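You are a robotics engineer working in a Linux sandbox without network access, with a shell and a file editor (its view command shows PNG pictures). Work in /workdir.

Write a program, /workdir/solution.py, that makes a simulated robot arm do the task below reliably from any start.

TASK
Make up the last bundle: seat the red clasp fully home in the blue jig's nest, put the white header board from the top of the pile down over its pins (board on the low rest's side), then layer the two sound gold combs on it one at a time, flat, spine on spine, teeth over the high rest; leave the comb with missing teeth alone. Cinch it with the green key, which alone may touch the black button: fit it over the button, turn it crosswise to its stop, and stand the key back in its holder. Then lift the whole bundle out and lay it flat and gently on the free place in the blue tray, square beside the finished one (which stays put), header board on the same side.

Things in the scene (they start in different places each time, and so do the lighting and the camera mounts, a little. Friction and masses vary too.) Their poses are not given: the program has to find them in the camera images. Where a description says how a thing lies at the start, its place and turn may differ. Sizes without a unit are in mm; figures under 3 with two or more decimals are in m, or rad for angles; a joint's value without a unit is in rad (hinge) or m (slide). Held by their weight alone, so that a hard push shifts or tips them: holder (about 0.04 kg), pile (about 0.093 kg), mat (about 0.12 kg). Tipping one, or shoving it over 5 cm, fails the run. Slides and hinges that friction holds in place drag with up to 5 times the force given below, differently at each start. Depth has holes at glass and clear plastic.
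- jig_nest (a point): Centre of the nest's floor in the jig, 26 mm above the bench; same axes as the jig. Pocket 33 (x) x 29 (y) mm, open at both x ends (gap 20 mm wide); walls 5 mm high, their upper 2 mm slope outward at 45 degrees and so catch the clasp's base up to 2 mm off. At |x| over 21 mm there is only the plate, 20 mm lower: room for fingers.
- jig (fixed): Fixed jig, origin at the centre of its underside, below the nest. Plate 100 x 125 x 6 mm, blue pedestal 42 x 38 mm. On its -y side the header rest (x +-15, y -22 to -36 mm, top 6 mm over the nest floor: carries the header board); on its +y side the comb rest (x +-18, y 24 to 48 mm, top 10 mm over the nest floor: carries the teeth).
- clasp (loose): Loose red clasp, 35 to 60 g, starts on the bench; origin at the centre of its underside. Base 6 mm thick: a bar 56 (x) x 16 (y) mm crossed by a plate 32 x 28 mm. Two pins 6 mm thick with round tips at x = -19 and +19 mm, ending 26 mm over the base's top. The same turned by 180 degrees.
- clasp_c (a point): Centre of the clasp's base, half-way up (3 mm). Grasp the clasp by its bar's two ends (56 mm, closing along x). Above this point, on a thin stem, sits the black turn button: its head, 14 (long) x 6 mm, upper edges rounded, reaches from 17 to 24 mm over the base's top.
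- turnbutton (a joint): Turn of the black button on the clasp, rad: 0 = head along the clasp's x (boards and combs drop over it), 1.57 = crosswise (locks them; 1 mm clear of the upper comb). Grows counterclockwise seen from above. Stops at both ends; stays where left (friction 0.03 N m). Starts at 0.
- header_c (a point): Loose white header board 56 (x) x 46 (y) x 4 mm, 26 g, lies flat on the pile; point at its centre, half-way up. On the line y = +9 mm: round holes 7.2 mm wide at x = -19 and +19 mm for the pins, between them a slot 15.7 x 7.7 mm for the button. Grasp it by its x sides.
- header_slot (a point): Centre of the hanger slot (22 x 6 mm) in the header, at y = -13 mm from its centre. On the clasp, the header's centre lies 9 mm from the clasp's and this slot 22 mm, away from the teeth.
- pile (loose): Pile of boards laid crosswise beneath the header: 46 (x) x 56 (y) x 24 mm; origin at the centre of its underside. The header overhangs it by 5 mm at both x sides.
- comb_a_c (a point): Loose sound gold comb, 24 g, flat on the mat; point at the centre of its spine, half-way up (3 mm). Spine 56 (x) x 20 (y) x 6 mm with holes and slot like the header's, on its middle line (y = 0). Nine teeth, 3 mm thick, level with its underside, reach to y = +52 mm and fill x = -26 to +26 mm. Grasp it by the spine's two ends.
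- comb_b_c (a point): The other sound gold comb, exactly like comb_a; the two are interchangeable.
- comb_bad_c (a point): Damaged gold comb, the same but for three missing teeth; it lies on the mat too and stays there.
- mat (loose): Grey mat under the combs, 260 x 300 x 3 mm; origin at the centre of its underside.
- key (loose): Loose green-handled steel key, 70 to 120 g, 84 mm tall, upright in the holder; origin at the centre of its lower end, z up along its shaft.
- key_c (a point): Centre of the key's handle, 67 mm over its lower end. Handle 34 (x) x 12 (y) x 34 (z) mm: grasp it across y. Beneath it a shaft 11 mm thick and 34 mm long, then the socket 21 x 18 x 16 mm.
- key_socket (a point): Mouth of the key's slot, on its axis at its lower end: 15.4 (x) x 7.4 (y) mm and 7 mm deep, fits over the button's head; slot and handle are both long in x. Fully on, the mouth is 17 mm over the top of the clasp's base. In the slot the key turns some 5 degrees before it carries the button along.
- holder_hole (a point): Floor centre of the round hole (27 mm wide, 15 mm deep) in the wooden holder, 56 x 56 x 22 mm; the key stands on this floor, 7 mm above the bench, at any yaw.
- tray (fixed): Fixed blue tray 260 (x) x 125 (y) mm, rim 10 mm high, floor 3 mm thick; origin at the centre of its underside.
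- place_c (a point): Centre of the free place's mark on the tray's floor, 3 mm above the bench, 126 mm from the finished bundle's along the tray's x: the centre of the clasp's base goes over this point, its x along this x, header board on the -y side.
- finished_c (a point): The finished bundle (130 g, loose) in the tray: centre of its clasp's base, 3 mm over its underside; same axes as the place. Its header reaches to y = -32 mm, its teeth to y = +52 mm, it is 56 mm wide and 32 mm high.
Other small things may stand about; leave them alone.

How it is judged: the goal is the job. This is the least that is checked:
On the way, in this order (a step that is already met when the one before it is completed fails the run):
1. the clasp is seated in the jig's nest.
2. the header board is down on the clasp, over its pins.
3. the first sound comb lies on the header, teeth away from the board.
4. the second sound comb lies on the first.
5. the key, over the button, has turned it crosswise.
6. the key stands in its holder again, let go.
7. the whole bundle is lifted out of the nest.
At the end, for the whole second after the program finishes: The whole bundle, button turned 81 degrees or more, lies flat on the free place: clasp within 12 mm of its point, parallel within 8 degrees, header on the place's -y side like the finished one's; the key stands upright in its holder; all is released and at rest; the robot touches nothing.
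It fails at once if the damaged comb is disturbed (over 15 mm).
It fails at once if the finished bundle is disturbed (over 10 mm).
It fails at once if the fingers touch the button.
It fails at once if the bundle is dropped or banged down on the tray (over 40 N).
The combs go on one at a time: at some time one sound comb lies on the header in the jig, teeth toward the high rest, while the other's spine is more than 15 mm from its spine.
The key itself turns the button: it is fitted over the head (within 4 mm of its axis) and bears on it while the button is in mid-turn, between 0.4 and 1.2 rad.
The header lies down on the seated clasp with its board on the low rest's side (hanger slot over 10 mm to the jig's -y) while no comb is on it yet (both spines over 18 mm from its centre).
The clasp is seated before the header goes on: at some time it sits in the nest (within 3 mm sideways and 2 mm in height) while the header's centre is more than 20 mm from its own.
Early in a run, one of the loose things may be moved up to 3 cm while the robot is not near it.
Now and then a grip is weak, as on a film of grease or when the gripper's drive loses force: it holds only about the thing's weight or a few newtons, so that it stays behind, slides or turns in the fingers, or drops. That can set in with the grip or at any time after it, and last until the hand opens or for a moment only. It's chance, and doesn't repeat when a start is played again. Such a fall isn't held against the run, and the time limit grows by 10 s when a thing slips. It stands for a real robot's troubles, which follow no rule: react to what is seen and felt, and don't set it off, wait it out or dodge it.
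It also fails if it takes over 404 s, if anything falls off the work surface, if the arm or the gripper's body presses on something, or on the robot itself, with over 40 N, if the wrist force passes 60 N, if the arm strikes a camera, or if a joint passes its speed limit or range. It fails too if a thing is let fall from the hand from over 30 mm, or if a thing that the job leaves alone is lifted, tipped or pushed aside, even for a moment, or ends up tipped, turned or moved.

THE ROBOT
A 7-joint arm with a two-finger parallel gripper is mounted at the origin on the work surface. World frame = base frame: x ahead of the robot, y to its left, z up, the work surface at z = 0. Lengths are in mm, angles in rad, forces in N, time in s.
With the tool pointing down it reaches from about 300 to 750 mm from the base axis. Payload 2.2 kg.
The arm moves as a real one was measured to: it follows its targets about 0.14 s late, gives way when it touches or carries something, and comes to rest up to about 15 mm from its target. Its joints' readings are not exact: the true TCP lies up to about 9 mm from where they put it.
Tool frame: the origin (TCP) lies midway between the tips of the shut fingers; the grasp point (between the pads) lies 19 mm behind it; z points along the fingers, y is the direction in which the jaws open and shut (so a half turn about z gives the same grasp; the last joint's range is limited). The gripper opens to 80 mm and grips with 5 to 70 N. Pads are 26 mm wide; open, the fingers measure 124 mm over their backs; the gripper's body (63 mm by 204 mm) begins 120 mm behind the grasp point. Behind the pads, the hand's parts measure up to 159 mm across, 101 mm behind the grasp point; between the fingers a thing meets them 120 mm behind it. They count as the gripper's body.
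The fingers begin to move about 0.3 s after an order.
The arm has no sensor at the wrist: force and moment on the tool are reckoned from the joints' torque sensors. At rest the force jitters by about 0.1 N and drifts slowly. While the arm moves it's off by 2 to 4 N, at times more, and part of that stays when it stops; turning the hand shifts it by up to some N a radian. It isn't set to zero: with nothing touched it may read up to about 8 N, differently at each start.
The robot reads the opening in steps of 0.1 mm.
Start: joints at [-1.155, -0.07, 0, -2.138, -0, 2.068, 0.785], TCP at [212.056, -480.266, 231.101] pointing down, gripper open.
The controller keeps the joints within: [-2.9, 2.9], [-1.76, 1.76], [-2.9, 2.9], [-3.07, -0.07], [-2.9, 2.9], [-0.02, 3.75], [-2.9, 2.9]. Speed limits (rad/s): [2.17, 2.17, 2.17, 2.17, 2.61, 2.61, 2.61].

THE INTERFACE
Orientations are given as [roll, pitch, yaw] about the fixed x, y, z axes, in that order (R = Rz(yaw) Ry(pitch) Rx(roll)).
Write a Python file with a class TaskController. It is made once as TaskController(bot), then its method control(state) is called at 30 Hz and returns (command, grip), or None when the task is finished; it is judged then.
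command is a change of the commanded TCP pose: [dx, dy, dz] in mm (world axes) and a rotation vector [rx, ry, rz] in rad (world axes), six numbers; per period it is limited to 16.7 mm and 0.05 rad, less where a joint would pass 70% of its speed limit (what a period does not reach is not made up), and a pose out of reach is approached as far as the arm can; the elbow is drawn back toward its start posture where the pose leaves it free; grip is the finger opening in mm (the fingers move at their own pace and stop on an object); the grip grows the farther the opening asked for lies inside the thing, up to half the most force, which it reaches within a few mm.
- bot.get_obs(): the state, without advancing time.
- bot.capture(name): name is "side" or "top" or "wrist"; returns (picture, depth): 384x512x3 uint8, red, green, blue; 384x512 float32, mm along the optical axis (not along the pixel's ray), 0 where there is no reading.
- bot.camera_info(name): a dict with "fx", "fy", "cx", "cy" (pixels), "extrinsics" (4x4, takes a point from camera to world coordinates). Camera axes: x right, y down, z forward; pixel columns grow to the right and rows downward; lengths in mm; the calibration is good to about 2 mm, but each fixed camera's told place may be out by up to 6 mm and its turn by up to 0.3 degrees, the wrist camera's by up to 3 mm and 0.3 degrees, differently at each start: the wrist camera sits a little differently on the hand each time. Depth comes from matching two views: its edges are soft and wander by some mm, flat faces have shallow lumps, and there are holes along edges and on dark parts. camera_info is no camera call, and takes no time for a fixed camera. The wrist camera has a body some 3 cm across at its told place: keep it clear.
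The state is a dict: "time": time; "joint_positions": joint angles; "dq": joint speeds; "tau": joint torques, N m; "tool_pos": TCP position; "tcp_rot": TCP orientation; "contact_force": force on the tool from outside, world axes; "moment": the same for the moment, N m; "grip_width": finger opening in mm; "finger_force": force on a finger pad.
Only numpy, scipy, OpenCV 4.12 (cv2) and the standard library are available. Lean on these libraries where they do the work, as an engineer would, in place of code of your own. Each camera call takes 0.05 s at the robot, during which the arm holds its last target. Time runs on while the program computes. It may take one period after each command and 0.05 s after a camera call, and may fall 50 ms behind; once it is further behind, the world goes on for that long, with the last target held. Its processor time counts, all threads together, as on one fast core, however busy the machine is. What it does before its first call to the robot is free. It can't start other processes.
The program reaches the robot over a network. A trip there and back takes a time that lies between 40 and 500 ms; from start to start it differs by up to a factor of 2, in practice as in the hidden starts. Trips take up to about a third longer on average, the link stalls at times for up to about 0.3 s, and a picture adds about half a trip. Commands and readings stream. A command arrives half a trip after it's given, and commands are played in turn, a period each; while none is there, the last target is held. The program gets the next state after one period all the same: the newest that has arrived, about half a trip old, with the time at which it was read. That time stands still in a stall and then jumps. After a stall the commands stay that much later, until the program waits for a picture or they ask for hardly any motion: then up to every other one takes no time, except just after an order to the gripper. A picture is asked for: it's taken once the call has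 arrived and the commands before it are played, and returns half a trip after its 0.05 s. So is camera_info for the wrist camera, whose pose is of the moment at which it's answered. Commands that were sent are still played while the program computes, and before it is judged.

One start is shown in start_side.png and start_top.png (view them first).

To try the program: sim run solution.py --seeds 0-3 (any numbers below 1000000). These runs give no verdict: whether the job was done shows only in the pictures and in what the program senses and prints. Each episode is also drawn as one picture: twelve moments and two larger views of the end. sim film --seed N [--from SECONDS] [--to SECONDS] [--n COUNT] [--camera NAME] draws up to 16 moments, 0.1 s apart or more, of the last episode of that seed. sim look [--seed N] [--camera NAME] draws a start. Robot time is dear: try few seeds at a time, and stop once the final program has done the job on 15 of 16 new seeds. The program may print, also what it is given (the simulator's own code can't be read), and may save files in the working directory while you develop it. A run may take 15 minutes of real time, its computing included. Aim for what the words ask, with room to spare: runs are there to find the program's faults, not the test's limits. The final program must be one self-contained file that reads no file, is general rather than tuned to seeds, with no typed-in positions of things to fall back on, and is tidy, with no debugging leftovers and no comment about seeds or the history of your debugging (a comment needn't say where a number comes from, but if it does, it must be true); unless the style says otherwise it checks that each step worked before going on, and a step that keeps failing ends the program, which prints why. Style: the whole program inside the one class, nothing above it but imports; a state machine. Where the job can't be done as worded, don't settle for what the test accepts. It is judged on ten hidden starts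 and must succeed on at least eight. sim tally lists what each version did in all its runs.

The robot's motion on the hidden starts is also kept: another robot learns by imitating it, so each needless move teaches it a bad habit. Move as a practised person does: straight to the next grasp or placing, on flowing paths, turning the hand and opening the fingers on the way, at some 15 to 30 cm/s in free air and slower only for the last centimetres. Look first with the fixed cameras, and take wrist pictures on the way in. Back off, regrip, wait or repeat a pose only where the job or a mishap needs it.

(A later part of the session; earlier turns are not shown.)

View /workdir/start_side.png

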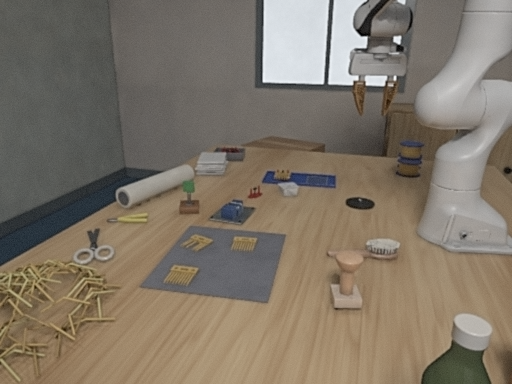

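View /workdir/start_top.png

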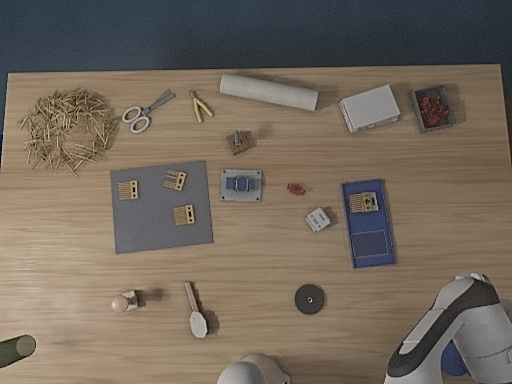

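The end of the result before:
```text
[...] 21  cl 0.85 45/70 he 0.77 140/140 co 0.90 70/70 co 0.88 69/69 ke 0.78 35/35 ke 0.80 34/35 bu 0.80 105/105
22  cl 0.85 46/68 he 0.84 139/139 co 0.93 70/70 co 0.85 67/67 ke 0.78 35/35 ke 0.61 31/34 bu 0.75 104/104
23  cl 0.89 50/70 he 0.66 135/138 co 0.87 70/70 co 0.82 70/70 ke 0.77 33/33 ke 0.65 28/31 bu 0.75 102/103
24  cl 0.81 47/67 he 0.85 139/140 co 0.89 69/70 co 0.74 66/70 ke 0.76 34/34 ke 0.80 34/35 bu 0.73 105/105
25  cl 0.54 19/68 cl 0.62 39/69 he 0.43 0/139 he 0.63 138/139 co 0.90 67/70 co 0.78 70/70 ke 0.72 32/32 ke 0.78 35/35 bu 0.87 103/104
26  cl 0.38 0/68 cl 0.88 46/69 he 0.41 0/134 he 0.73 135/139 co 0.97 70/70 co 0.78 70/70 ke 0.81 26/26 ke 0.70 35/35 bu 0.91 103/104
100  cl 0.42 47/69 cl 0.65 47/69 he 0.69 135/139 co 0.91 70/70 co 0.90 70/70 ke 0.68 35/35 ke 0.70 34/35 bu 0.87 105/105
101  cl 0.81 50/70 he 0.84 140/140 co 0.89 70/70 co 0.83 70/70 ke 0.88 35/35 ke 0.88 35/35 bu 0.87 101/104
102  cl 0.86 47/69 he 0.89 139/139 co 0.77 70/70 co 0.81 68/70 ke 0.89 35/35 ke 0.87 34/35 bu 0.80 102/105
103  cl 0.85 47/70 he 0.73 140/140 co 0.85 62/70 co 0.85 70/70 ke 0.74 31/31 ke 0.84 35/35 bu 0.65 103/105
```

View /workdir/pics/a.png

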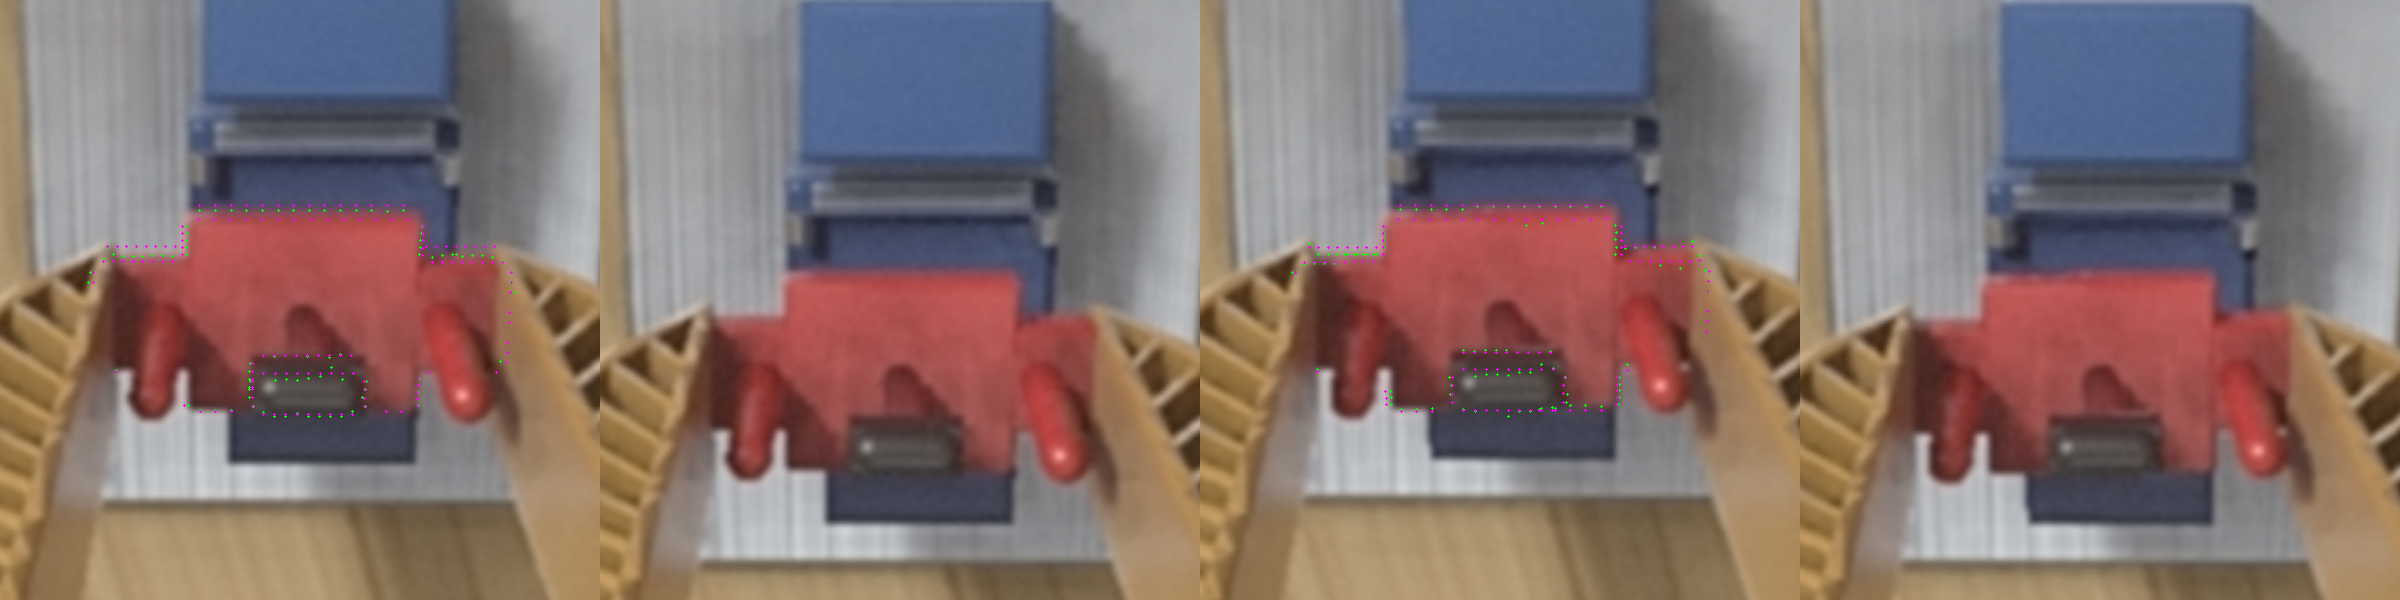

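```bash
cd /workdir && python3 - <<'E'
from ed import *
rep('''turn=0.01)

        def merit''','''turn=0.01)
        in_sight = 0.7 if kind == "clasp" else 1    # the button hides some of the clasp's base

        def merit''')
rep("return fit[1] * close / max(read, 15)","return fit[1] * min(1, close / max(in_sight * read, 15))")
rep("if part_agreement < 0.3:",'if part_agreement < (0.15 if self.grip_feel == "firm" else 0.3):')
rep("self.search(view, kind) if score > 0.4]","self.search(view, kind) if score > 0.33]")
E
cat src/[0-9]*.py > solution.py; sed -n 1,480p solution.py
```

```text
from collections import deque
from types import SimpleNamespace

import cv2
import numpy as np
from scipy.linalg import block_diag, null_space
from scipy.optimize import brentq, least_squares
from scipy.spatial.distance import cdist
from scipy.spatial.transform import Rotation


class TaskController:
    """Makes up a comb bundle in the jig, cinches it with the key and lays it in the tray.

    After a survey with the top camera, a state machine takes each step of the job through
        approach -> grasp -> carry -> insert -> release      (the key: ... insert -> turn -> carry ...)
    Mishaps lead through renew_grip, lay_down, recover, search, slide_clear or swivel, and a step
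    that keeps failing ends the program. A state is a generator that yields once a period and
    returns the next state's name. Lengths are in mm and angles in rad.
    """

    RATE = 30
    SPEED, TURN_SPEED, RAMP = 290.0, 1.36, 0.6      # top speeds in free air, and the time to gain them
    UP, YAW = np.eye(5)[2:4]                        # an aim is [x, y, z, yaw, pitch]
    SWEEP = np.array([1, 1, 0, 45, 45])             # sideways travel of fingers and parts per unit of aim
    MAX_SETBACKS = 6                                # in one step
    SQUEEZE = 5.7                                   # any deeper, and soft pads ride up over a thin part's edge

    # The arm: link offsets and quarter twists, and its springs and friction (SI units) as measured.
    LINKS = ((0, 333, 0), (0, 0, -1), (0, 316, 1), (82.5, 0, 1), (-82.5, 384, -1), (0, 0, 1), (88, 0, 1))
    FLANGE_LENGTH, TOOL_LENGTH = 100.0, 312.3
    WRIST_RANGE, WRIST_LIMIT = 2.76, 2.88           # of the last joint: planned with, and never commanded past
    JOINT_STEP = np.repeat([2.17, 2.61], [4, 3]) * 0.68 / RATE
    JOINT_SPRING = np.array([29.9, 35.8, 46.4, 36.3, 34.5, 21.8, 10.3])
    HAND_SPRING = np.repeat([387.0, 14.6], 3)
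    FRICTION = np.array([1.1, 1.52, 0.64, 1.25, 0.84, 0.33, 0.38])
    FRICTION_BIAS = np.array([-0.35, -0.29, 0.06, -0.48, 0.03, -0.14, 0.03])
    JOINT_DAMPING, HAND_DAMPING = np.array([4.8, 7.2, 5.7, 6.8, 2.2, 1.2, 1.0]), np.repeat([28.0, 1.8], 3)
    JOINT_INERTIA, HAND_MASS = np.array([0.4, 1.0, 0.26, 0.2, 0.02, 0.02, 0.04]), 3.3
    SAG_FORCE = 1.92
    REVERSAL = np.array([3, 3, 3, 4, 6, 5, 10]) * 1e-4      # travel over which a joint's friction is taken up
    ELBOW_PULL = 0.025 * np.array([0, 1, 1, 1, 1, 1, 0])
    TRIM_SLACK = np.array([0.12, 0.12, 0.2, 0.003, 0.003, 0.002])
    TRIM_LIMIT = np.repeat([12.0, 0.05], 3)
    ALL_AXES, NO_AXES = np.ones(6), np.zeros(6)

    # The things.
    BENCH_COLOUR = np.array([137.0, 117.0, 98.0])
    TEETH = range(-24, 25, 6)
    PLACE_PITCH = 126                               # from the free place to the finished bundle
    # Play in the slot and give in the pads put the button's stop at some 110 degrees of the hand's turn.
    KEY_TURN, KEY_EASED = np.radians([118, 98])
    RELIEF = {"key": 45}                            # how far a thing's own faces may stand before its edges

    def __init__(self, bot):
        cv2.setNumThreads(1)
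        self.bot = bot
        self.models = self.build_models()
        self.steps = self.build_steps()
        self.step_index = 0
        self.known = {}                             # latest pose of each thing
        self.skyline = np.zeros((0, 3))
        self.held = None                            # pose of the gripped thing in the tool frame
        self.jig_sighting = None                    # poses of hand and jig in the jig's latest picture
        self.grip_feel, self.grip_time = "closing", 0.0
        self.picked_from = None                     # where the held thing lay
        self.button = 0.0                           # the button's turn as last seen
        self.touched_bench = False

        self.now, self.fresh = bot.get_obs(), True
        self.q_start = np.array(self.now["joint_positions"])
        self.q_model, self.q_command, self.sliding = self.q_start, self.q_start, np.zeros(7)
        self.aim, self.grip = np.r_[self.now["tool_pos"], self.now["tcp_rot"][2], 0], 80.0
        self.goals = deque([self.hand_pose(self.aim)] * 40, maxlen=40)
        self.trim, self.trim_axes = np.zeros(6), self.NO_AXES
        self.smoothed, self.velocity = np.tile(np.r_[self.aim, self.trim], (2, 1)), np.zeros(7)
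        self.trips, self.lag = [], 0.45             # lag: from giving a command to reading its effect
        self.wrist_info = bot.camera_info("wrist")
        self.mount = np.linalg.inv(self.read_hand(self.now)) @ self.wrist_info["extrinsics"]
        self.enter("survey")

    @staticmethod
    def build_steps():
        """The job. Heights are those of the part's underside in the target's frame.

        hover: where the target is looked at; entry: where the part first meets it; seat: where it ends;
        grip_at: the TCP in the part's frame; grip_yaw: the hand's yaw less the part's;
        width: the part's between the pads; opening: the fingers' before and after; top: the part's height;
        period: the turn after which it fits again; play: how closely it is lined up before it goes down;
        aside: the seat's y in the target's frame (the finished clasp lies to the -y of the mark's middle).
        """
        def step(name, part, target, hover, entry, seat, **special):
            usual = dict(grip_at=(0, 0, 0.8), grip_yaw=np.pi / 2, width=56, opening=70, top=6, period=2 * np.pi,
                         weight=0.25, aside=0, play=0.7)
            return SimpleNamespace(name=name, part=part, target=target, hover=hover, entry=entry, seat=seat,
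                                   setbacks=0, **usual | special)

        key = dict(grip_at=(0, 0, 52), grip_yaw=0, width=12, opening=36, top=84, period=np.pi, weight=0.95)
        return [step("clasp", "clasp", "jig", 52, 31, 26, period=np.pi, weight=0.45, opening=74, top=32, play=0.9),
                step("header", "header", "jig", 75, 58, 32, grip_at=(0, -3, 0.1), top=4),
                step("first comb", "comb", "jig", 75, 58, 36),
                step("second comb", "comb", "jig", 75, 58, 42),
                step("key", "key", "jig", 73, 56, 49, **key),
                step("key", "key", "holder", 45, 22, 7, play=1.2, **key),
                step("bundle", "bundle", "mark", 48, 5, 0, grip_at=(0, 0, 1.5), top=32, weight=1.2, aside=-6, play=3)]

    def control(self, state):
        self.fresh, self.now = state["time"] > self.now["time"], state
        if self.held is not None:
            self.watch_grip()
        while self.state != "done":
            try:
                next(self.activity)
                return self.servo(), self.grip
            except StopIteration as finished:
                self.enter(finished.value)
        return None

    def watch_grip(self):
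        """Follow the feel of the grip, and break off the current state when the part is being lost."""
        force, squeeze = self.now["finger_force"], self.now["grip_width"] - self.grip
        if self.grip_is_firm():
            if self.grip_feel == "closing":
                self.grip_feel = "firm"
        elif self.grip_feel == "firm" or (self.grip_feel == "closing" and self.now["time"] > self.grip_time + 1.8):
            self.grip_feel = "unsure"
            just_lifted = self.state == "carry" and self.gap(self.read_hand(self.now), self.picked_from) < 15
            if just_lifted and self.step.target != "holder":
                self.enter(self.setback("the grip is weak", "renew_grip"))
        if force > 0.5:
            self.known[self.step.name] = self.read_hand(self.now) @ self.held
        elif squeeze < 2:
            self.held = None
            self.enter(self.setback("it left the fingers", "recover"))

    def grip_is_firm(self):
        """A sound grip presses hard, or else has squeezed the soft pads to nearly the opening asked for."""
        return self.now["finger_force"] > (20 if self.now["grip_width"] > self.grip + 1 else 9)

    def enter(self, state):
        self.state = state
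        self.activity = None if state == "done" else getattr(self, "state_" + state)()

    @property
    def step(self):
        return self.steps[self.step_index]

    def next_step(self, state):
        self.step_index += 1
        return state

    def give_up(self, reason):
        print(f"Stopping at the {self.step.name}: {reason}.")
        return "done"

    def setback(self, reason, state):
        """Go on with the given state, unless this step has failed too often."""
        self.step.setbacks += 1
        if self.step.setbacks > self.MAX_SETBACKS:
            return self.give_up(f"too many failed tries, in the last one {reason}")
        print(f"{self.step.name}: {reason}; trying again.")
        return state

    # ------------------------------------------------------------------ states

    def state_survey(self):
        """Find everything with the top camera."""
        view = self.top_view(*self.bot.capture("top"), self.bot.camera_info("top"))
        found = {kind: [T for T, score in self.search(view, kind) if score > 0.33]
                 for kind in ("clasp", "header", "comb", "key", "jig", "tray")}
        if found["tray"]:
            self.read_tray(view, found["tray"][0])
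            found["comb"] = [T for T in found["comb"] if self.gap(T, self.known["finished"]) > 50]
        missing = [kind for kind, poses in found.items() if len(poses) < (3 if kind == "comb" else 1)]
        if missing:
            yield
            return self.setback("the top camera does not show: " + ", ".join(missing), "survey")
        self.known.update({kind: found[kind][0] for kind in ("clasp", "header", "key", "jig")})
        self.known["holder"] = self.pose(self.known["key"][:3, 3] * [1, 1, 0])
        combs = sorted(found["comb"][:3], key=lambda T: self.teeth_shares(view, T).sum())
        self.known.update(zip(("damaged comb", "first comb", "second comb"), combs))
        self.skyline = self.standing_points(view)
        return "approach"

    def state_approach(self):
        """Go over the part and locate it with the wrist camera."""
        step = self.step
        view = yield from self.look_from_above(self.known[step.name])
        part, agreement = self.locate(view, self.known[step.name], 40 if step.part == "comb" else 60)
        if agreement < 0.42 or not self.is_wanted(view, part):
            return self.setback("it is not where it was", "search")
        self.known[step.name] = part
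        if step.setbacks and self.is_seated(part) and not self.on_button(part):
            return self.finish_step()
        if step.setbacks and step.part in ("header", "comb") and len(self.in_fingers_way(part)) > 2:
            return self.setback("there is no room for the fingers", "slide_clear")
        if step.part == "key" and not step.setbacks:
            self.known["holder"] = self.pose(part[:3, 3] - [0, 0, 7])
        if step.part == "bundle" and self.gap(part, self.known["jig"]) < 6:
            earlier, self.button = self.button, self.button_turn(view, part)
            # Seen nearly crosswise before and after one more turn of the key, it is on its stop.
            if self.button < np.radians(85) and min(earlier, self.button) < np.radians(78):
                self.step_index -= 2
                return self.setback("the button is not crosswise", "approach")
        return "grasp"

    def state_grasp(self):
        """Bring the fingers down beside the part and close them."""
        step, part = self.step, self.known[self.step.name]
        goal = self.grasp_aim(part, 0.11)
        if self.touched_bench:
            yield from self.close_in(goal, part[2, 3] + step.top + 5)
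            self.trim_axes = self.NO_AXES
        else:
            # The first grasp feels for the bench, which shows how high the camera really sits on the hand.
            yield from self.close_in(goal + 3 * self.UP, part[2, 3] + step.top + 5)
            error = (yield from self.lower_until_stopped(part[2, 3] - 6, 25, 16)) - part[2, 3]
            self.mount[2, 3] -= error
            part[2, 3] += error
            goal[2] += error
            self.touched_bench = True
        yield from self.close_fingers(goal)
        self.picked_from = part
        # Closing centres the part between the pads and squares it to them.
        hand = self.read_hand(self.now)
        skew = self.wrap(self.yaw_of(hand) - step.grip_yaw - self.yaw_of(part), np.pi)
        self.held = np.linalg.inv(hand) @ self.shifted(part, [0, 0, 0, 0, 0, skew])
        self.held[1, 3] = 0
        if self.on_button(part):
            return "turn"
        grip_yaw = self.yaw_of(hand) - self.yaw_of(hand @ self.held)
        if step.part != "key" and not self.placing_yaws(self.known[step.target], grip_yaw, 0.09):
            return "swivel"
        return "carry"

    def state_carry(self):
        """Carry the part over its target, and measure both in one wrist picture."""
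        step = self.step
        yield from self.travel(self.placing_aim() + (step.hover - step.seat) * self.UP)
        view = yield from self.wrist_view(0.3)
        target, target_agreement = self.measure_target(view)
        part, part_agreement = self.measure_held(view)
        if target_agreement < 0.4:
            return self.setback(f"the {step.target} is not in sight", "carry")
        if part_agreement < (0.15 if self.grip_feel == "firm" else 0.3):
            return self.setback("it hangs askew in the fingers", "lay_down")
        if self.jig_sighting is None:
            # The jig shows how far the top camera's frame is from the arm's own.
            offset = (target - self.known["jig"])[:2] @ [0, 5, 0, 1]
            self.skyline[:, :2] += offset
            for T in self.known.values():
                T[:2, 3] += offset
        self.known[step.target], self.held = target, np.linalg.inv(view.hand) @ part
        if step.part == "key":
            self.held[1, 3] *= 0.4                  # glints on the socket mislead, and the pads centre it anyway
        if step.target == "jig":
            self.calibrate_mount(view.hand)
        return "insert"

    def state_insert(self):
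        """Line the part up just above its target and lower it until it stops."""
        step, goal = self.step, self.placing_aim()
        wanted = self.hand_pose(goal) @ self.held

        def lined_up():
            error = self.difference(self.read_hand(self.now) @ self.held, wanted)
            return np.hypot(*error[:2]) + 12 * abs(error[5]) < step.play

        gate = goal + (step.entry - step.seat + 3) * self.UP
        yield from self.close_in(gate, gate[2])
        yield from self.wait_until(lined_up, 3)
        seated = goal[2] + max(0, -self.held[2, 3])
        short = (yield from self.lower_until_stopped(goal[2] - 3.5, 26, 15)) - seated
        if not -2.5 < short < 2:
            self.grip_feel = "unsure"
        if short > 2 and step.target == "jig" and (yield from self.feel_for_fit()):
            short = (yield from self.lower_until_stopped(goal[2] - 3.5, 26, 15)) - seated
        if short > 2:
            return self.setback(f"it stopped {short:.0f} mm short of its seat", "carry")
        return "turn" if (step.part, step.target) == ("key", "jig") else "release"

    def state_turn(self):
        """Turn the key about its own axis until the button is on its stop, then ease off."""
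        start = self.aim + (self.now["tool_pos"][2] - 0.5 - self.aim[2]) * self.UP
        if self.grip_feel == "unsure":
            yield from self.glide(start, 0.2)
            yield from self.regrip()
        key = self.hand_pose(start) @ self.held
        turned = self.wrap(self.yaw_of(key) - self.yaw_of(self.known["jig"]) - 1, np.pi) + 1
        swing, back = (self.KEY_TURN - turned) * self.YAW, (self.KEY_EASED - self.KEY_TURN) * self.YAW
        span = self.duration(swing) + 0.2
        path = self.blend([(start - self.aim, 0, 0.4), (swing, 0, span), (back, span, 0.7)])
        for aim in path:
            aim[:2] = self.apply(self.pose(key[:3, 3], aim[3] - start[3]), start[:3] - key[:3, 3])[:2]
        yield from self.follow(path)
        if self.grip_feel == "unsure":
            return self.setback("the grip gave way in the turn", "turn")
        return self.next_step("carry")

    def state_release(self):
        """Let go. The seat was felt through a firm grip; otherwise, and at the very end, look at the result."""
        step = self.step
        yield from self.let_go(self.now["tool_pos"][2] - 0.5)
        if self.grip_feel == "firm" and step.part != "bundle":
            return self.finish_step()
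        view = yield from self.look_from_above(self.known[step.name])
        part, agreement = self.locate(view, self.known[step.name], 15)
        if agreement > 0.4 and self.is_seated(part):
            return self.finish_step()
        return self.setback("it does not lie as it should", "approach")

    # ------------------------------------------------------------------ states for mishaps

    def state_renew_grip(self):
        """The grip weakened as the part was lifted: set it down and grasp it again."""
        yield from self.brake()
        if self.grip_is_firm() and self.step.part in ("key", "bundle"):     # tall enough to bear a short slide
            return "carry"
        yield from self.put_back()
        self.known[self.step.name] = self.picked_from
        return "grasp"

    def state_lay_down(self):
        """The part has turned too far in the fingers: set it down and look at it afresh."""
        yield from self.put_back()
        return "approach"

    def state_recover(self):
        """Brake, and work out where the lost part has most likely come to lie."""
        step = self.step
        self.grip = step.opening
        yield from self.brake()
        point, yaw = self.known[step.name][:3, 3] * [1, 1, 0], self.yaw_of(self.known[step.name])
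        for support in (self.picked_from[:3, 3], self.apply(self.known[step.target], [0, 0, step.seat])):
            if np.linalg.norm((point - support)[:2]) < 25:
                point = support
        self.known[step.name] = self.pose(point, yaw)
        return "approach"

    def state_search(self):
        """Look for the part from higher up."""
        step = self.step
        near = self.known[step.name][:3, 3] * [1, 1, 0]
        self.grip = 80.0
        yield from self.travel(np.r_[near[:2], 150 + 20 * step.setbacks, self.aim[3], 0])
        view = yield from self.wrist_view(0.2)
        spots = near + np.array([(x, y, 0) for x in (-100, 0, 100) for y in (-100, 0, 100)])
        found = [self.locate(view, self.pose(spot), 55) for spot in spots]
        found = [(part, agreement) for part, agreement in found if agreement > 0.45 and self.is_wanted(view, part)]
        if not found:
            return self.give_up("it is nowhere to be seen lying right side up")
        self.known[step.name] = self.best(found)[0]
        return "approach"

    def state_slide_clear(self):
        """Press the shut fingers on a flat part that has fallen beside something, and slide it away."""
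        part = self.known[self.step.name]
        away = -np.sign(self.in_fingers_way(part)[:, 0].mean()) * np.r_[part[:2, 0], 0, 0, 0]
        touch = self.grasp_aim(part, 0.11) + 12 * away + self.step.top * self.UP
        self.grip = 0.0
        yield from self.wait_until(lambda: self.now["grip_width"] < 45, 2)
        yield from self.close_in(touch + 2 * self.UP, self.aim[2])
        yield from self.lower_until_stopped(touch[2] - 10, 25, 10)
        yield from self.glide(self.aim + 35 * away, 1.2)
        yield from self.glide(self.aim + 20 * self.UP)
        self.known[self.step.name] = self.pose(part[:3, 3] + 35 * away[:3], self.yaw_of(part))
        return "approach"

    def state_swivel(self):
        """The last joint cannot place the part from this grip: turn the part so that the opposite grip is in range."""
        opposite = self.wrap(self.wrist_angle(self.aim) + np.pi)
        turn = np.sign(opposite) * (abs(opposite) - self.WRIST_RANGE + 0.12) * self.YAW
        yield from self.follow(self.blend([(4 * self.UP, 0, 0.4), (turn, 0.2, 1.0), (-4 * self.UP, 1.0, 0.4)]))
        yield from self.let_go(self.aim[2])
        return self.setback("it had to be turned first", "approach")

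    # ------------------------------------------------------------------ actions shared by the states

    def look_from_above(self, part):
        """Go over a part, fingers open and ready to grasp it, and take a wrist picture."""
        self.grip = self.step.opening
        above = self.grasp_aim(self.pose(part[:3, 3], self.yaw_of(part)))
        above[2] = max(part[2, 3] + self.step.top + 26, 55)
        if self.step.setbacks:
            above[2] = max(above[2] + 15, self.clear_heights(above[None])[0])
        yield from self.travel(above)
        return (yield from self.wrist_view(0.2))

    def close_fingers(self, aim):
        """Grip, easing to the given aim meanwhile."""
        self.grip, self.grip_feel, self.grip_time = self.step.width - self.SQUEEZE, "closing", self.now["time"]
        yield from self.glide(aim, 0.3)
        yield from self.pause(0.4)

    def regrip(self):
        """Renew a weak grip on a thing that is supported."""
        held, self.held, self.grip = self.held, None, self.step.width + 8
        yield from self.pause(0.5)
        yield from self.close_fingers(self.aim)
        self.held = held

    def let_go(self, height):
        """Open the fingers, easing the aim to the given height meanwhile."""
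        rest = self.aim + (height - self.aim[2]) * self.UP
        self.known[self.step.name], self.held = self.hand_pose(rest) @ self.held, None
        self.grip = self.step.opening
        yield from self.glide(rest, 0.3)
        yield from self.pause(0.17)

    def put_back(self):
        """Lay the part down where it was taken."""
        goal = self.grasp_aim(self.picked_from, 0.11)
        yield from self.travel(goal + np.clip(self.aim[2] - goal[2], 0, 40) * self.UP)
        yield from self.let_go((yield from self.lower_until_stopped(goal[2], 50, 20)))

    def feel_for_fit(self):
        """Pressing lightly, stir a part that is caught and twist it to and fro. Returns whether it dropped in."""
        height = self.now["tool_pos"][2]
        yield from self.glide(self.aim + (height - 6 - self.aim[2]) * self.UP, 0.3)
        twist = 0.6 if self.step.part == "key" else 0.04
        middle = self.aim.copy()
        for phase in np.linspace(0, np.pi, 5 * self.RATE):
            if self.now["tool_pos"][2] < height - 1.5:
                return True
            stir = [2 * np.cos(10 * phase), 2 * np.sin(10 * phase), 0, twist * np.sin(2 * phase), 0]
            self.aim = middle + np.sin(phase) * np.array(stir)
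            yield
        return False

    def finish_step(self):
        if self.step.part == "bundle":
            return "done"
        self.known["bundle"] = self.known["jig"] @ self.pose([0, 0, self.steps[0].seat])
        return self.next_step("approach")

    # ------------------------------------------------------------------ planning and checking

    def grasp_aim(self, part, spare=0.0):
        """The aim that grasps the part, from the side that needs the least turning there and on to its target."""
        step, target = self.step, self.known[self.step.target]
        point = self.apply(part, step.grip_at)

        def turning(yaw):
            onward = self.placing_yaws(target, yaw - self.yaw_of(part))
            return abs(yaw - self.aim[3]) + (0 if spare else min((abs(y - yaw) for y in onward), default=100))

        yaws = self.reachable_yaws(point, self.yaw_of(part) + step.grip_yaw, np.pi, spare)
        return np.r_[point, min(yaws, key=turning), 0]

    def placing_yaws(self, target, grip_yaw, spare=0.0):
        """The hand yaws that put the part square on its target; for the key, with room left to turn it."""
        point, yaw = target[:3, 3], self.yaw_of(target) + grip_yaw
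        if self.step.part != "key":
            return self.reachable_yaws(point, yaw, self.step.period, spare)
        return [y for y in self.reachable_yaws(point, yaw + self.button, np.pi)
                if self.wrist_angle([*point, y - self.button + self.KEY_TURN]) > -self.WRIST_RANGE]

    def placing_aim(self):
        """The aim that seats the held part, level, on its target."""
        step, target = self.step, self.known[self.step.target]
        pitch = np.arctan2(self.held[0, 2], -self.held[2, 2])
        pitch *= abs(pitch) > 0.05
        grip_yaw = -self.yaw_of(self.hand_pose([0, 0, 0, 0, pitch]) @ self.held)
        if step.target == "holder":
            yaw = self.aim[3]
        else:
            yaw = min(self.placing_yaws(target, grip_yaw, 0.2), key=lambda y: abs(y - self.aim[3]))
        seat = self.apply(target, [0, step.aside, step.entry])
        seat[2] -= step.entry - step.seat
        return np.r_[seat - (self.hand_pose([0, 0, 0, yaw, pitch]) @ self.held)[:3, 3], yaw, pitch]

    def is_seated(self, part):
        step = self.step
        offset = np.linalg.inv(self.known[step.target]) @ part
        square = step.part == "key" or abs(self.wrap(self.yaw_of(offset), step.period)) < 0.1
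        return (np.hypot(*(offset[:2, 3] - [0, step.aside])) < (4 if step.target == "jig" else 6)
                and abs(offset[2, 3] - step.seat) < 2 and self.tilt_of(offset) < 0.13 and square)

    def on_button(self, part):
        return (self.step.part, self.step.target) == ("key", "jig") and self.is_seated(part)
```

```bash
cd /workdir && md5sum solution.py; sim run solution.py --seeds 200-203 | grep -v -e drawn; sim run solution.py --seeds 204-207 | grep -v drawn; python3 ends.py 200 201 202 203 204 205 206 207
```

View /workdir/pics/e.png

```text
94c9f58021571b9522ef66bc16b7d893  solution.py
seed 200: ran (75.09 s, 1.73 s of it while the program computed)
  peaks (forces smoothed over 0.04 s; joint_speed as a share of its limit): {'wrist_N': 9.87, 'joint_speed': 0.6}
seed 201: ran (79.78 s, 2.17 s of it while the program computed)
  peaks (forces smoothed over 0.04 s; joint_speed as a share of its limit): {'wrist_N': 10.04, 'joint_speed': 0.59}
  printed:
    clasp: the grip is weak; trying again.
    clasp: it left the fingers; trying again.
    bundle: the grip is weak; trying again.
seed 202: ran (73.46 s, 2.44 s of it while the program computed)
  peaks (forces smoothed over 0.04 s; joint_speed as a share of its limit): {'wrist_N': 10.29, 'joint_speed': 0.6}
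seed 203: ran (79.08 s, 2.42 s of it while the program computed)
  peaks (forces smoothed over 0.04 s; joint_speed as a share of its limit): {'wrist_N': 11.07, 'joint_speed': 0.63}
4 run
seed 204: ran (96.55 s, 2.3 s of it while the program computed)
  peaks (forces smoothed over 0.04 s; joint_speed as a share of its limit): {'wrist_N': 8.79, 'joint_speed': 0.57}
  printed:
    header: the grip is weak; trying again.
    header: the grip is weak; trying again.
    header: it left the fingers; trying again.
    key: the grip is weak; trying again.
    key: it left the fingers; trying again.
seed 205: ran (78.34 s, 2.55 s of it while the program computed)
  peaks (forces smoothed over 0.04 s; joint_speed as a share of its limit): {'wrist_N': 7.15, 'joint_speed': 0.57}
seed 206: ran (86.38 s, 1.92 s of it while the program computed)
  peaks (forces smoothed over 0.04 s; joint_speed as a share of its limit): {'wrist_N': 10.33, 'joint_speed': 0.56}
  printed:
    second comb: the grip is weak; trying again.
seed 207: ran (76.84 s, 2.77 s of it while the program computed)
  peaks (forces smoothed over 0.04 s; joint_speed as a share of its limit): {'wrist_N': 7.32, 'joint_speed': 0.55}
  printed:
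    bundle: the grip is weak; trying again.
4 run
```

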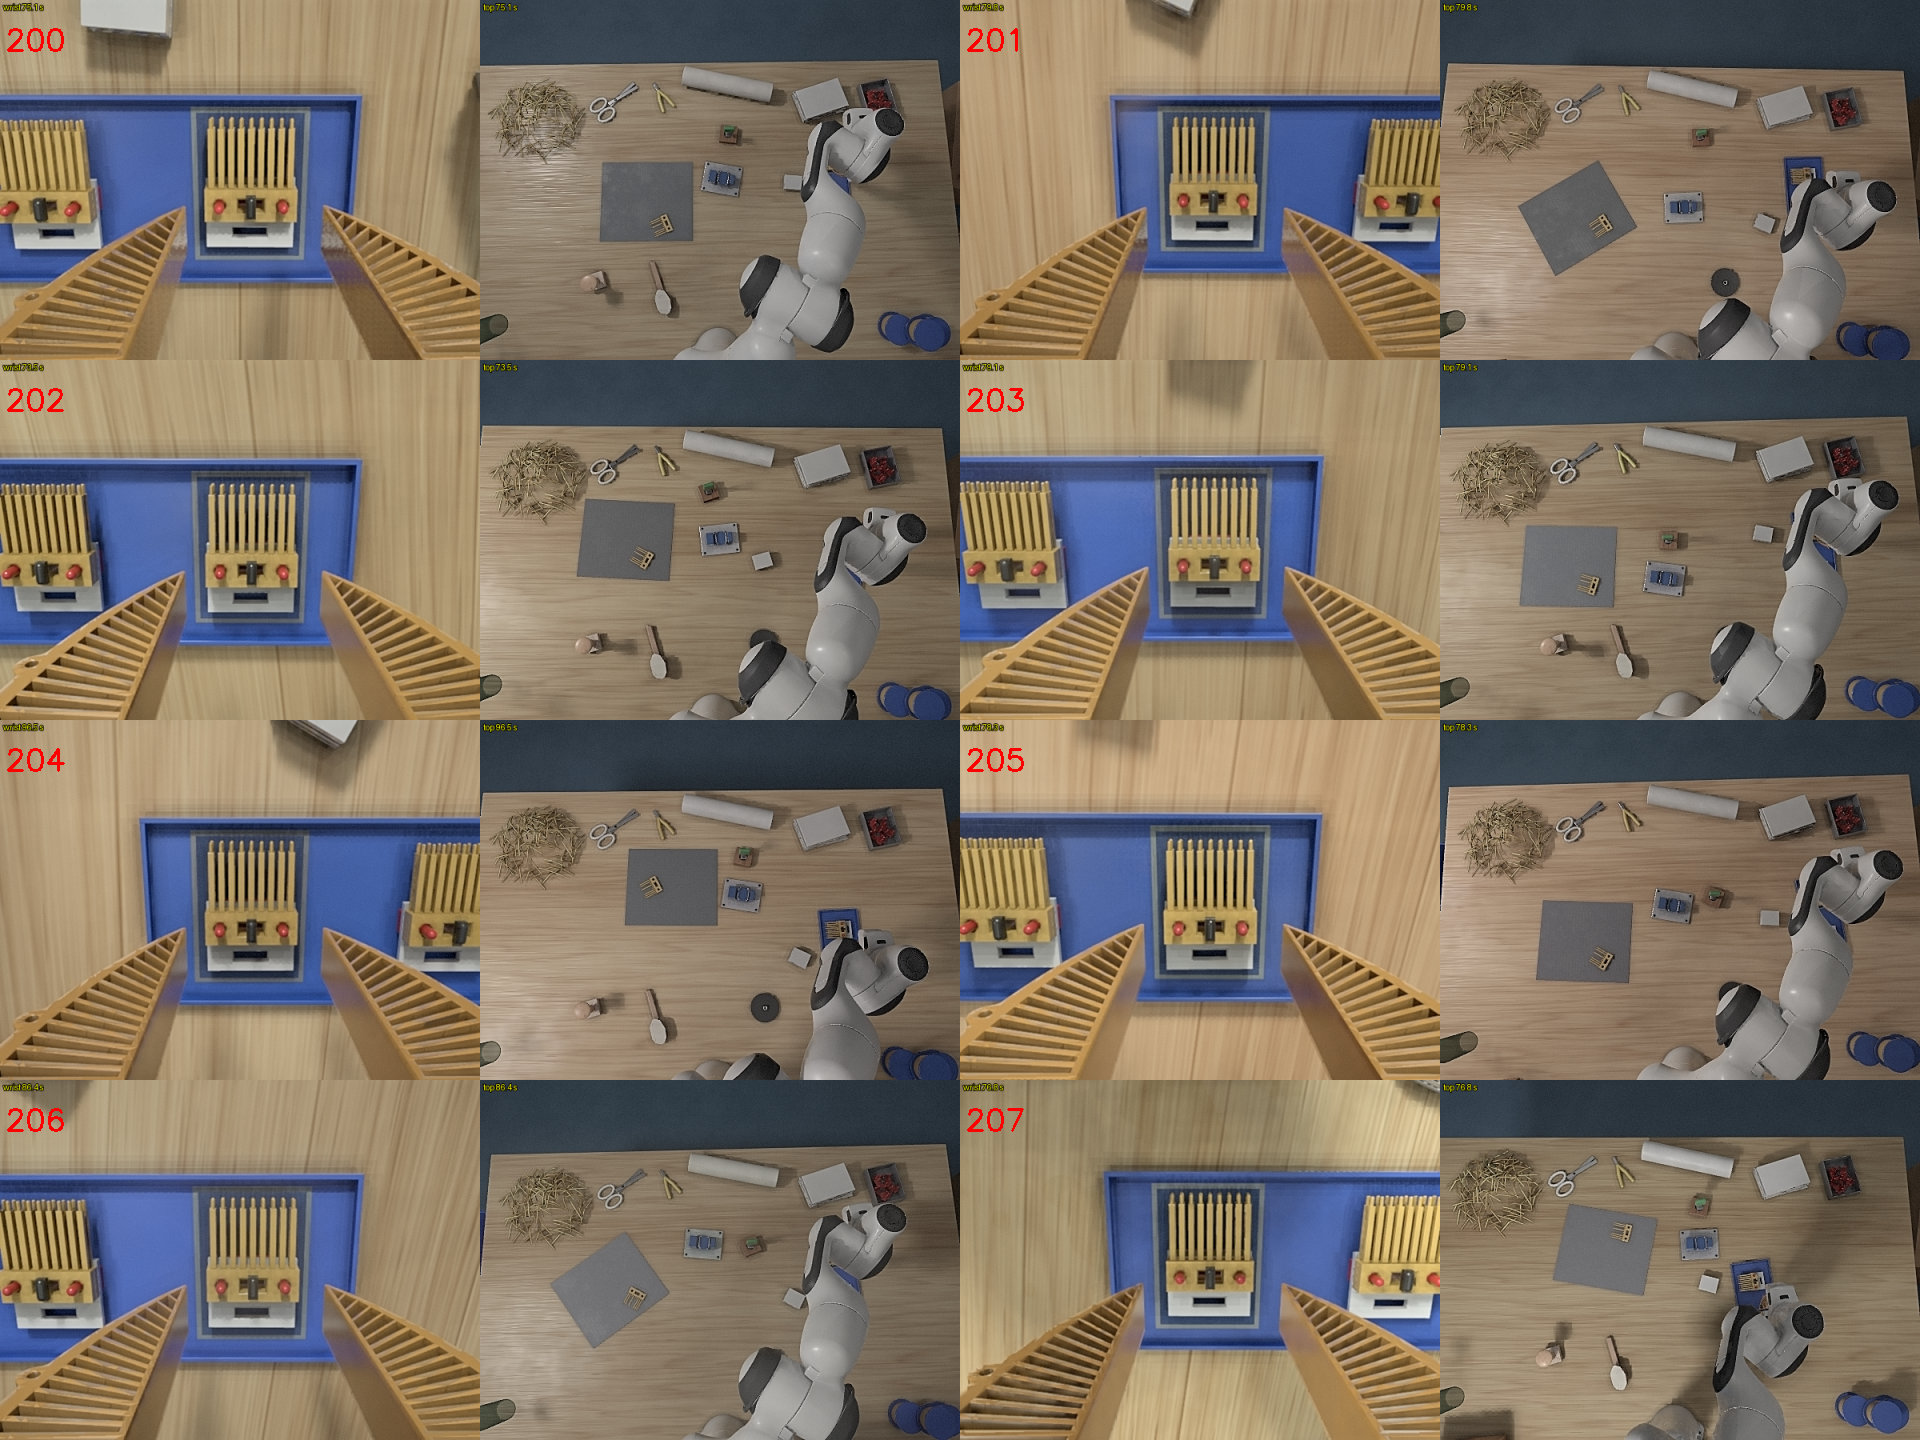

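```bash
cd /workdir && sim run solution.py --seeds 208-211 | grep -v -e drawn; sim run solution.py --seeds 212-215 | grep -v drawn; python3 ends.py 208 209 210 211 212 213 214 215; sim tally | tail -7; md5sum solution.py; grep -n -i -e "print(" -e seed -e "open(" solution.py
```

View /workdir/pics/e.png

```text
seed 208: ran (92.06 s, 2.98 s of it while the program computed)
  peaks (forces smoothed over 0.04 s; joint_speed as a share of its limit): {'wrist_N': 6.06, 'joint_speed': 0.58}
  printed:
    clasp: the grip is weak; trying again.
    header: the grip is weak; trying again.
    header: it left the fingers; trying again.
seed 209: ran (75.63 s, 1.46 s of it while the program computed)
  peaks (forces smoothed over 0.04 s; joint_speed as a share of its limit): {'wrist_N': 8.68, 'joint_speed': 0.49}
seed 210: ran (84.06 s, 2.32 s of it while the program computed)
  peaks (forces smoothed over 0.04 s; joint_speed as a share of its limit): {'wrist_N': 7.9, 'joint_speed': 0.61}
seed 211: ran (77.18 s, 2.64 s of it while the program computed)
  peaks (forces smoothed over 0.04 s; joint_speed as a share of its limit): {'wrist_N': 7.85, 'joint_speed': 0.59}
4 run
seed 212: ran (78.33 s, 1.86 s of it while the program computed)
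  peaks (forces smoothed over 0.04 s; joint_speed as a share of its limit): {'wrist_N': 7.68, 'joint_speed': 0.55}
seed 213: ran (80.5 s, 2.09 s of it while the program computed)
  peaks (forces smoothed over 0.04 s; joint_speed as a share of its limit): {'wrist_N': 8.51, 'joint_speed': 0.51}
seed 214: ran (79.72 s, 3.35 s of it while the program computed)
  peaks (forces smoothed over 0.04 s; joint_speed as a share of its limit): {'wrist_N': 8.23, 'joint_speed': 0.53}
seed 215: ran (75.27 s, 1.79 s of it while the program computed)
  peaks (forces smoothed over 0.04 s; joint_speed as a share of its limit): {'wrist_N': 9.15, 'joint_speed': 0.51}
4 run
version 11, dev.py: 8 runs, on seeds 15-22; peak wrist force 12 N, highest fall 6 mm, largest shift of a thing to be left alone 0 mm
version 12, dev.py: 2 runs, on seeds 22-23; peak wrist force 8 N, highest fall 0 mm, largest shift of a thing to be left alone 0 mm
version 13, dev.py: 2 runs, on seeds 22-23; peak wrist force 8 N, highest fall 0 mm, largest shift of a thing to be left alone 0 mm
version 14, dev.py: 3 runs, on seeds 24-26; peak wrist force 20 N, highest fall 57 mm, largest shift of a thing to be left alone 7 mm
version 15, dev.py: 1 runs, on seeds 24; peak wrist force 8 N, highest fall 48 mm, largest shift of a thing to be left alone 0 mm
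version 16, dev.py: 4 runs, on seeds 100-103; peak wrist force 12 N, highest fall 0 mm, largest shift of a thing to be left alone 1 mm
version 17, solution.py as it stands: 16 runs, on seeds 200-215; peak wrist force 11 N, highest fall 0 mm, largest shift of a thing to be left alone 0 mm
94c9f58021571b9522ef66bc16b7d893  solution.py
153:        print(f"Stopping at the {self.step.name}: {reason}.")
161:        print(f"{self.step.name}: {reason}; trying again.")
```

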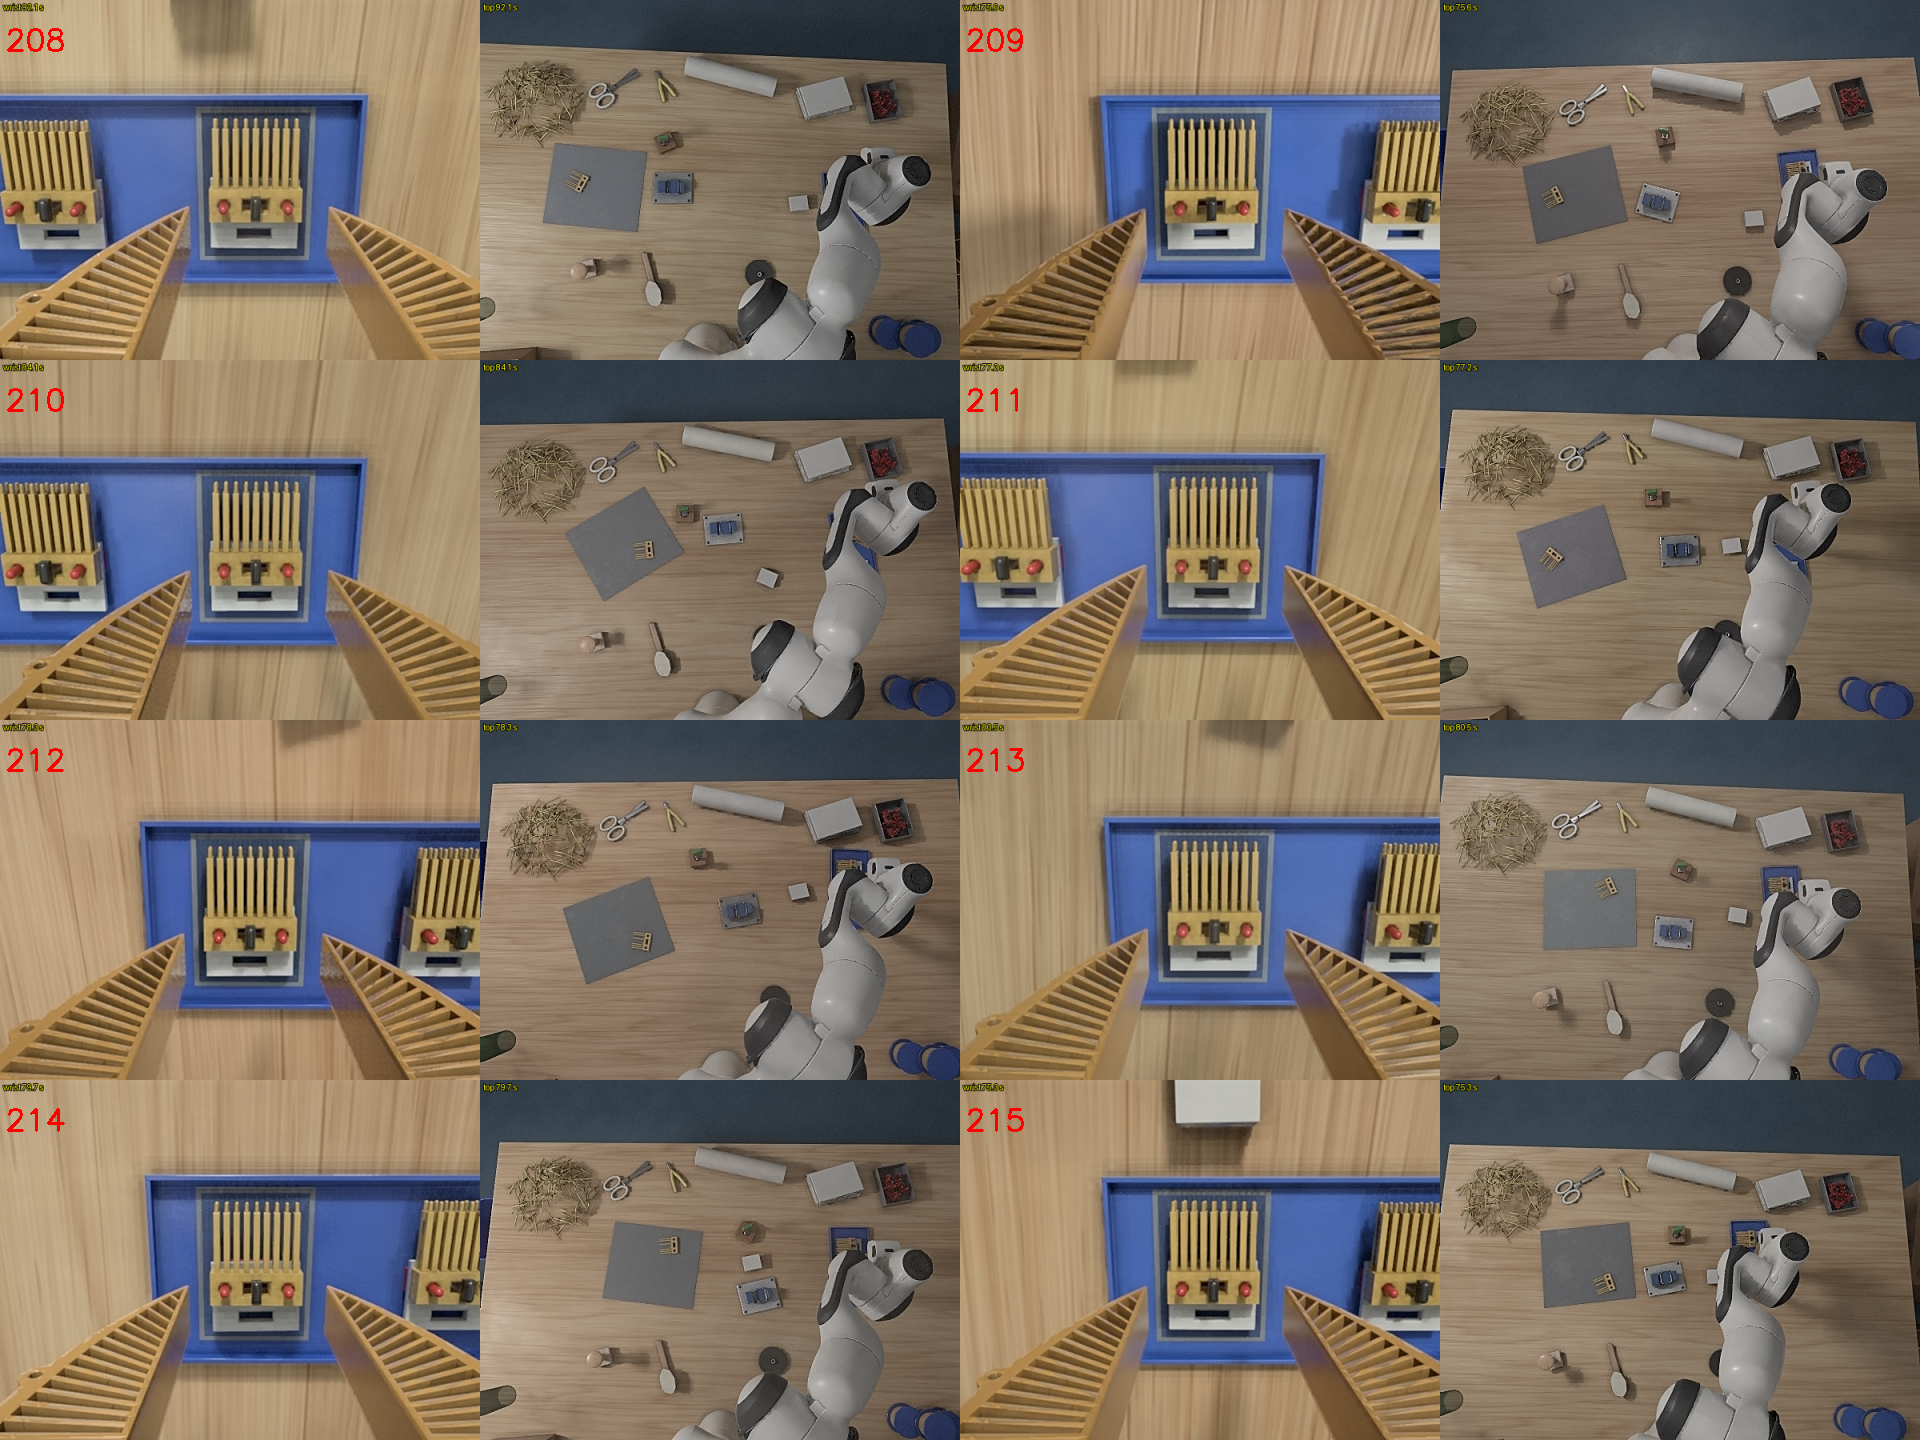

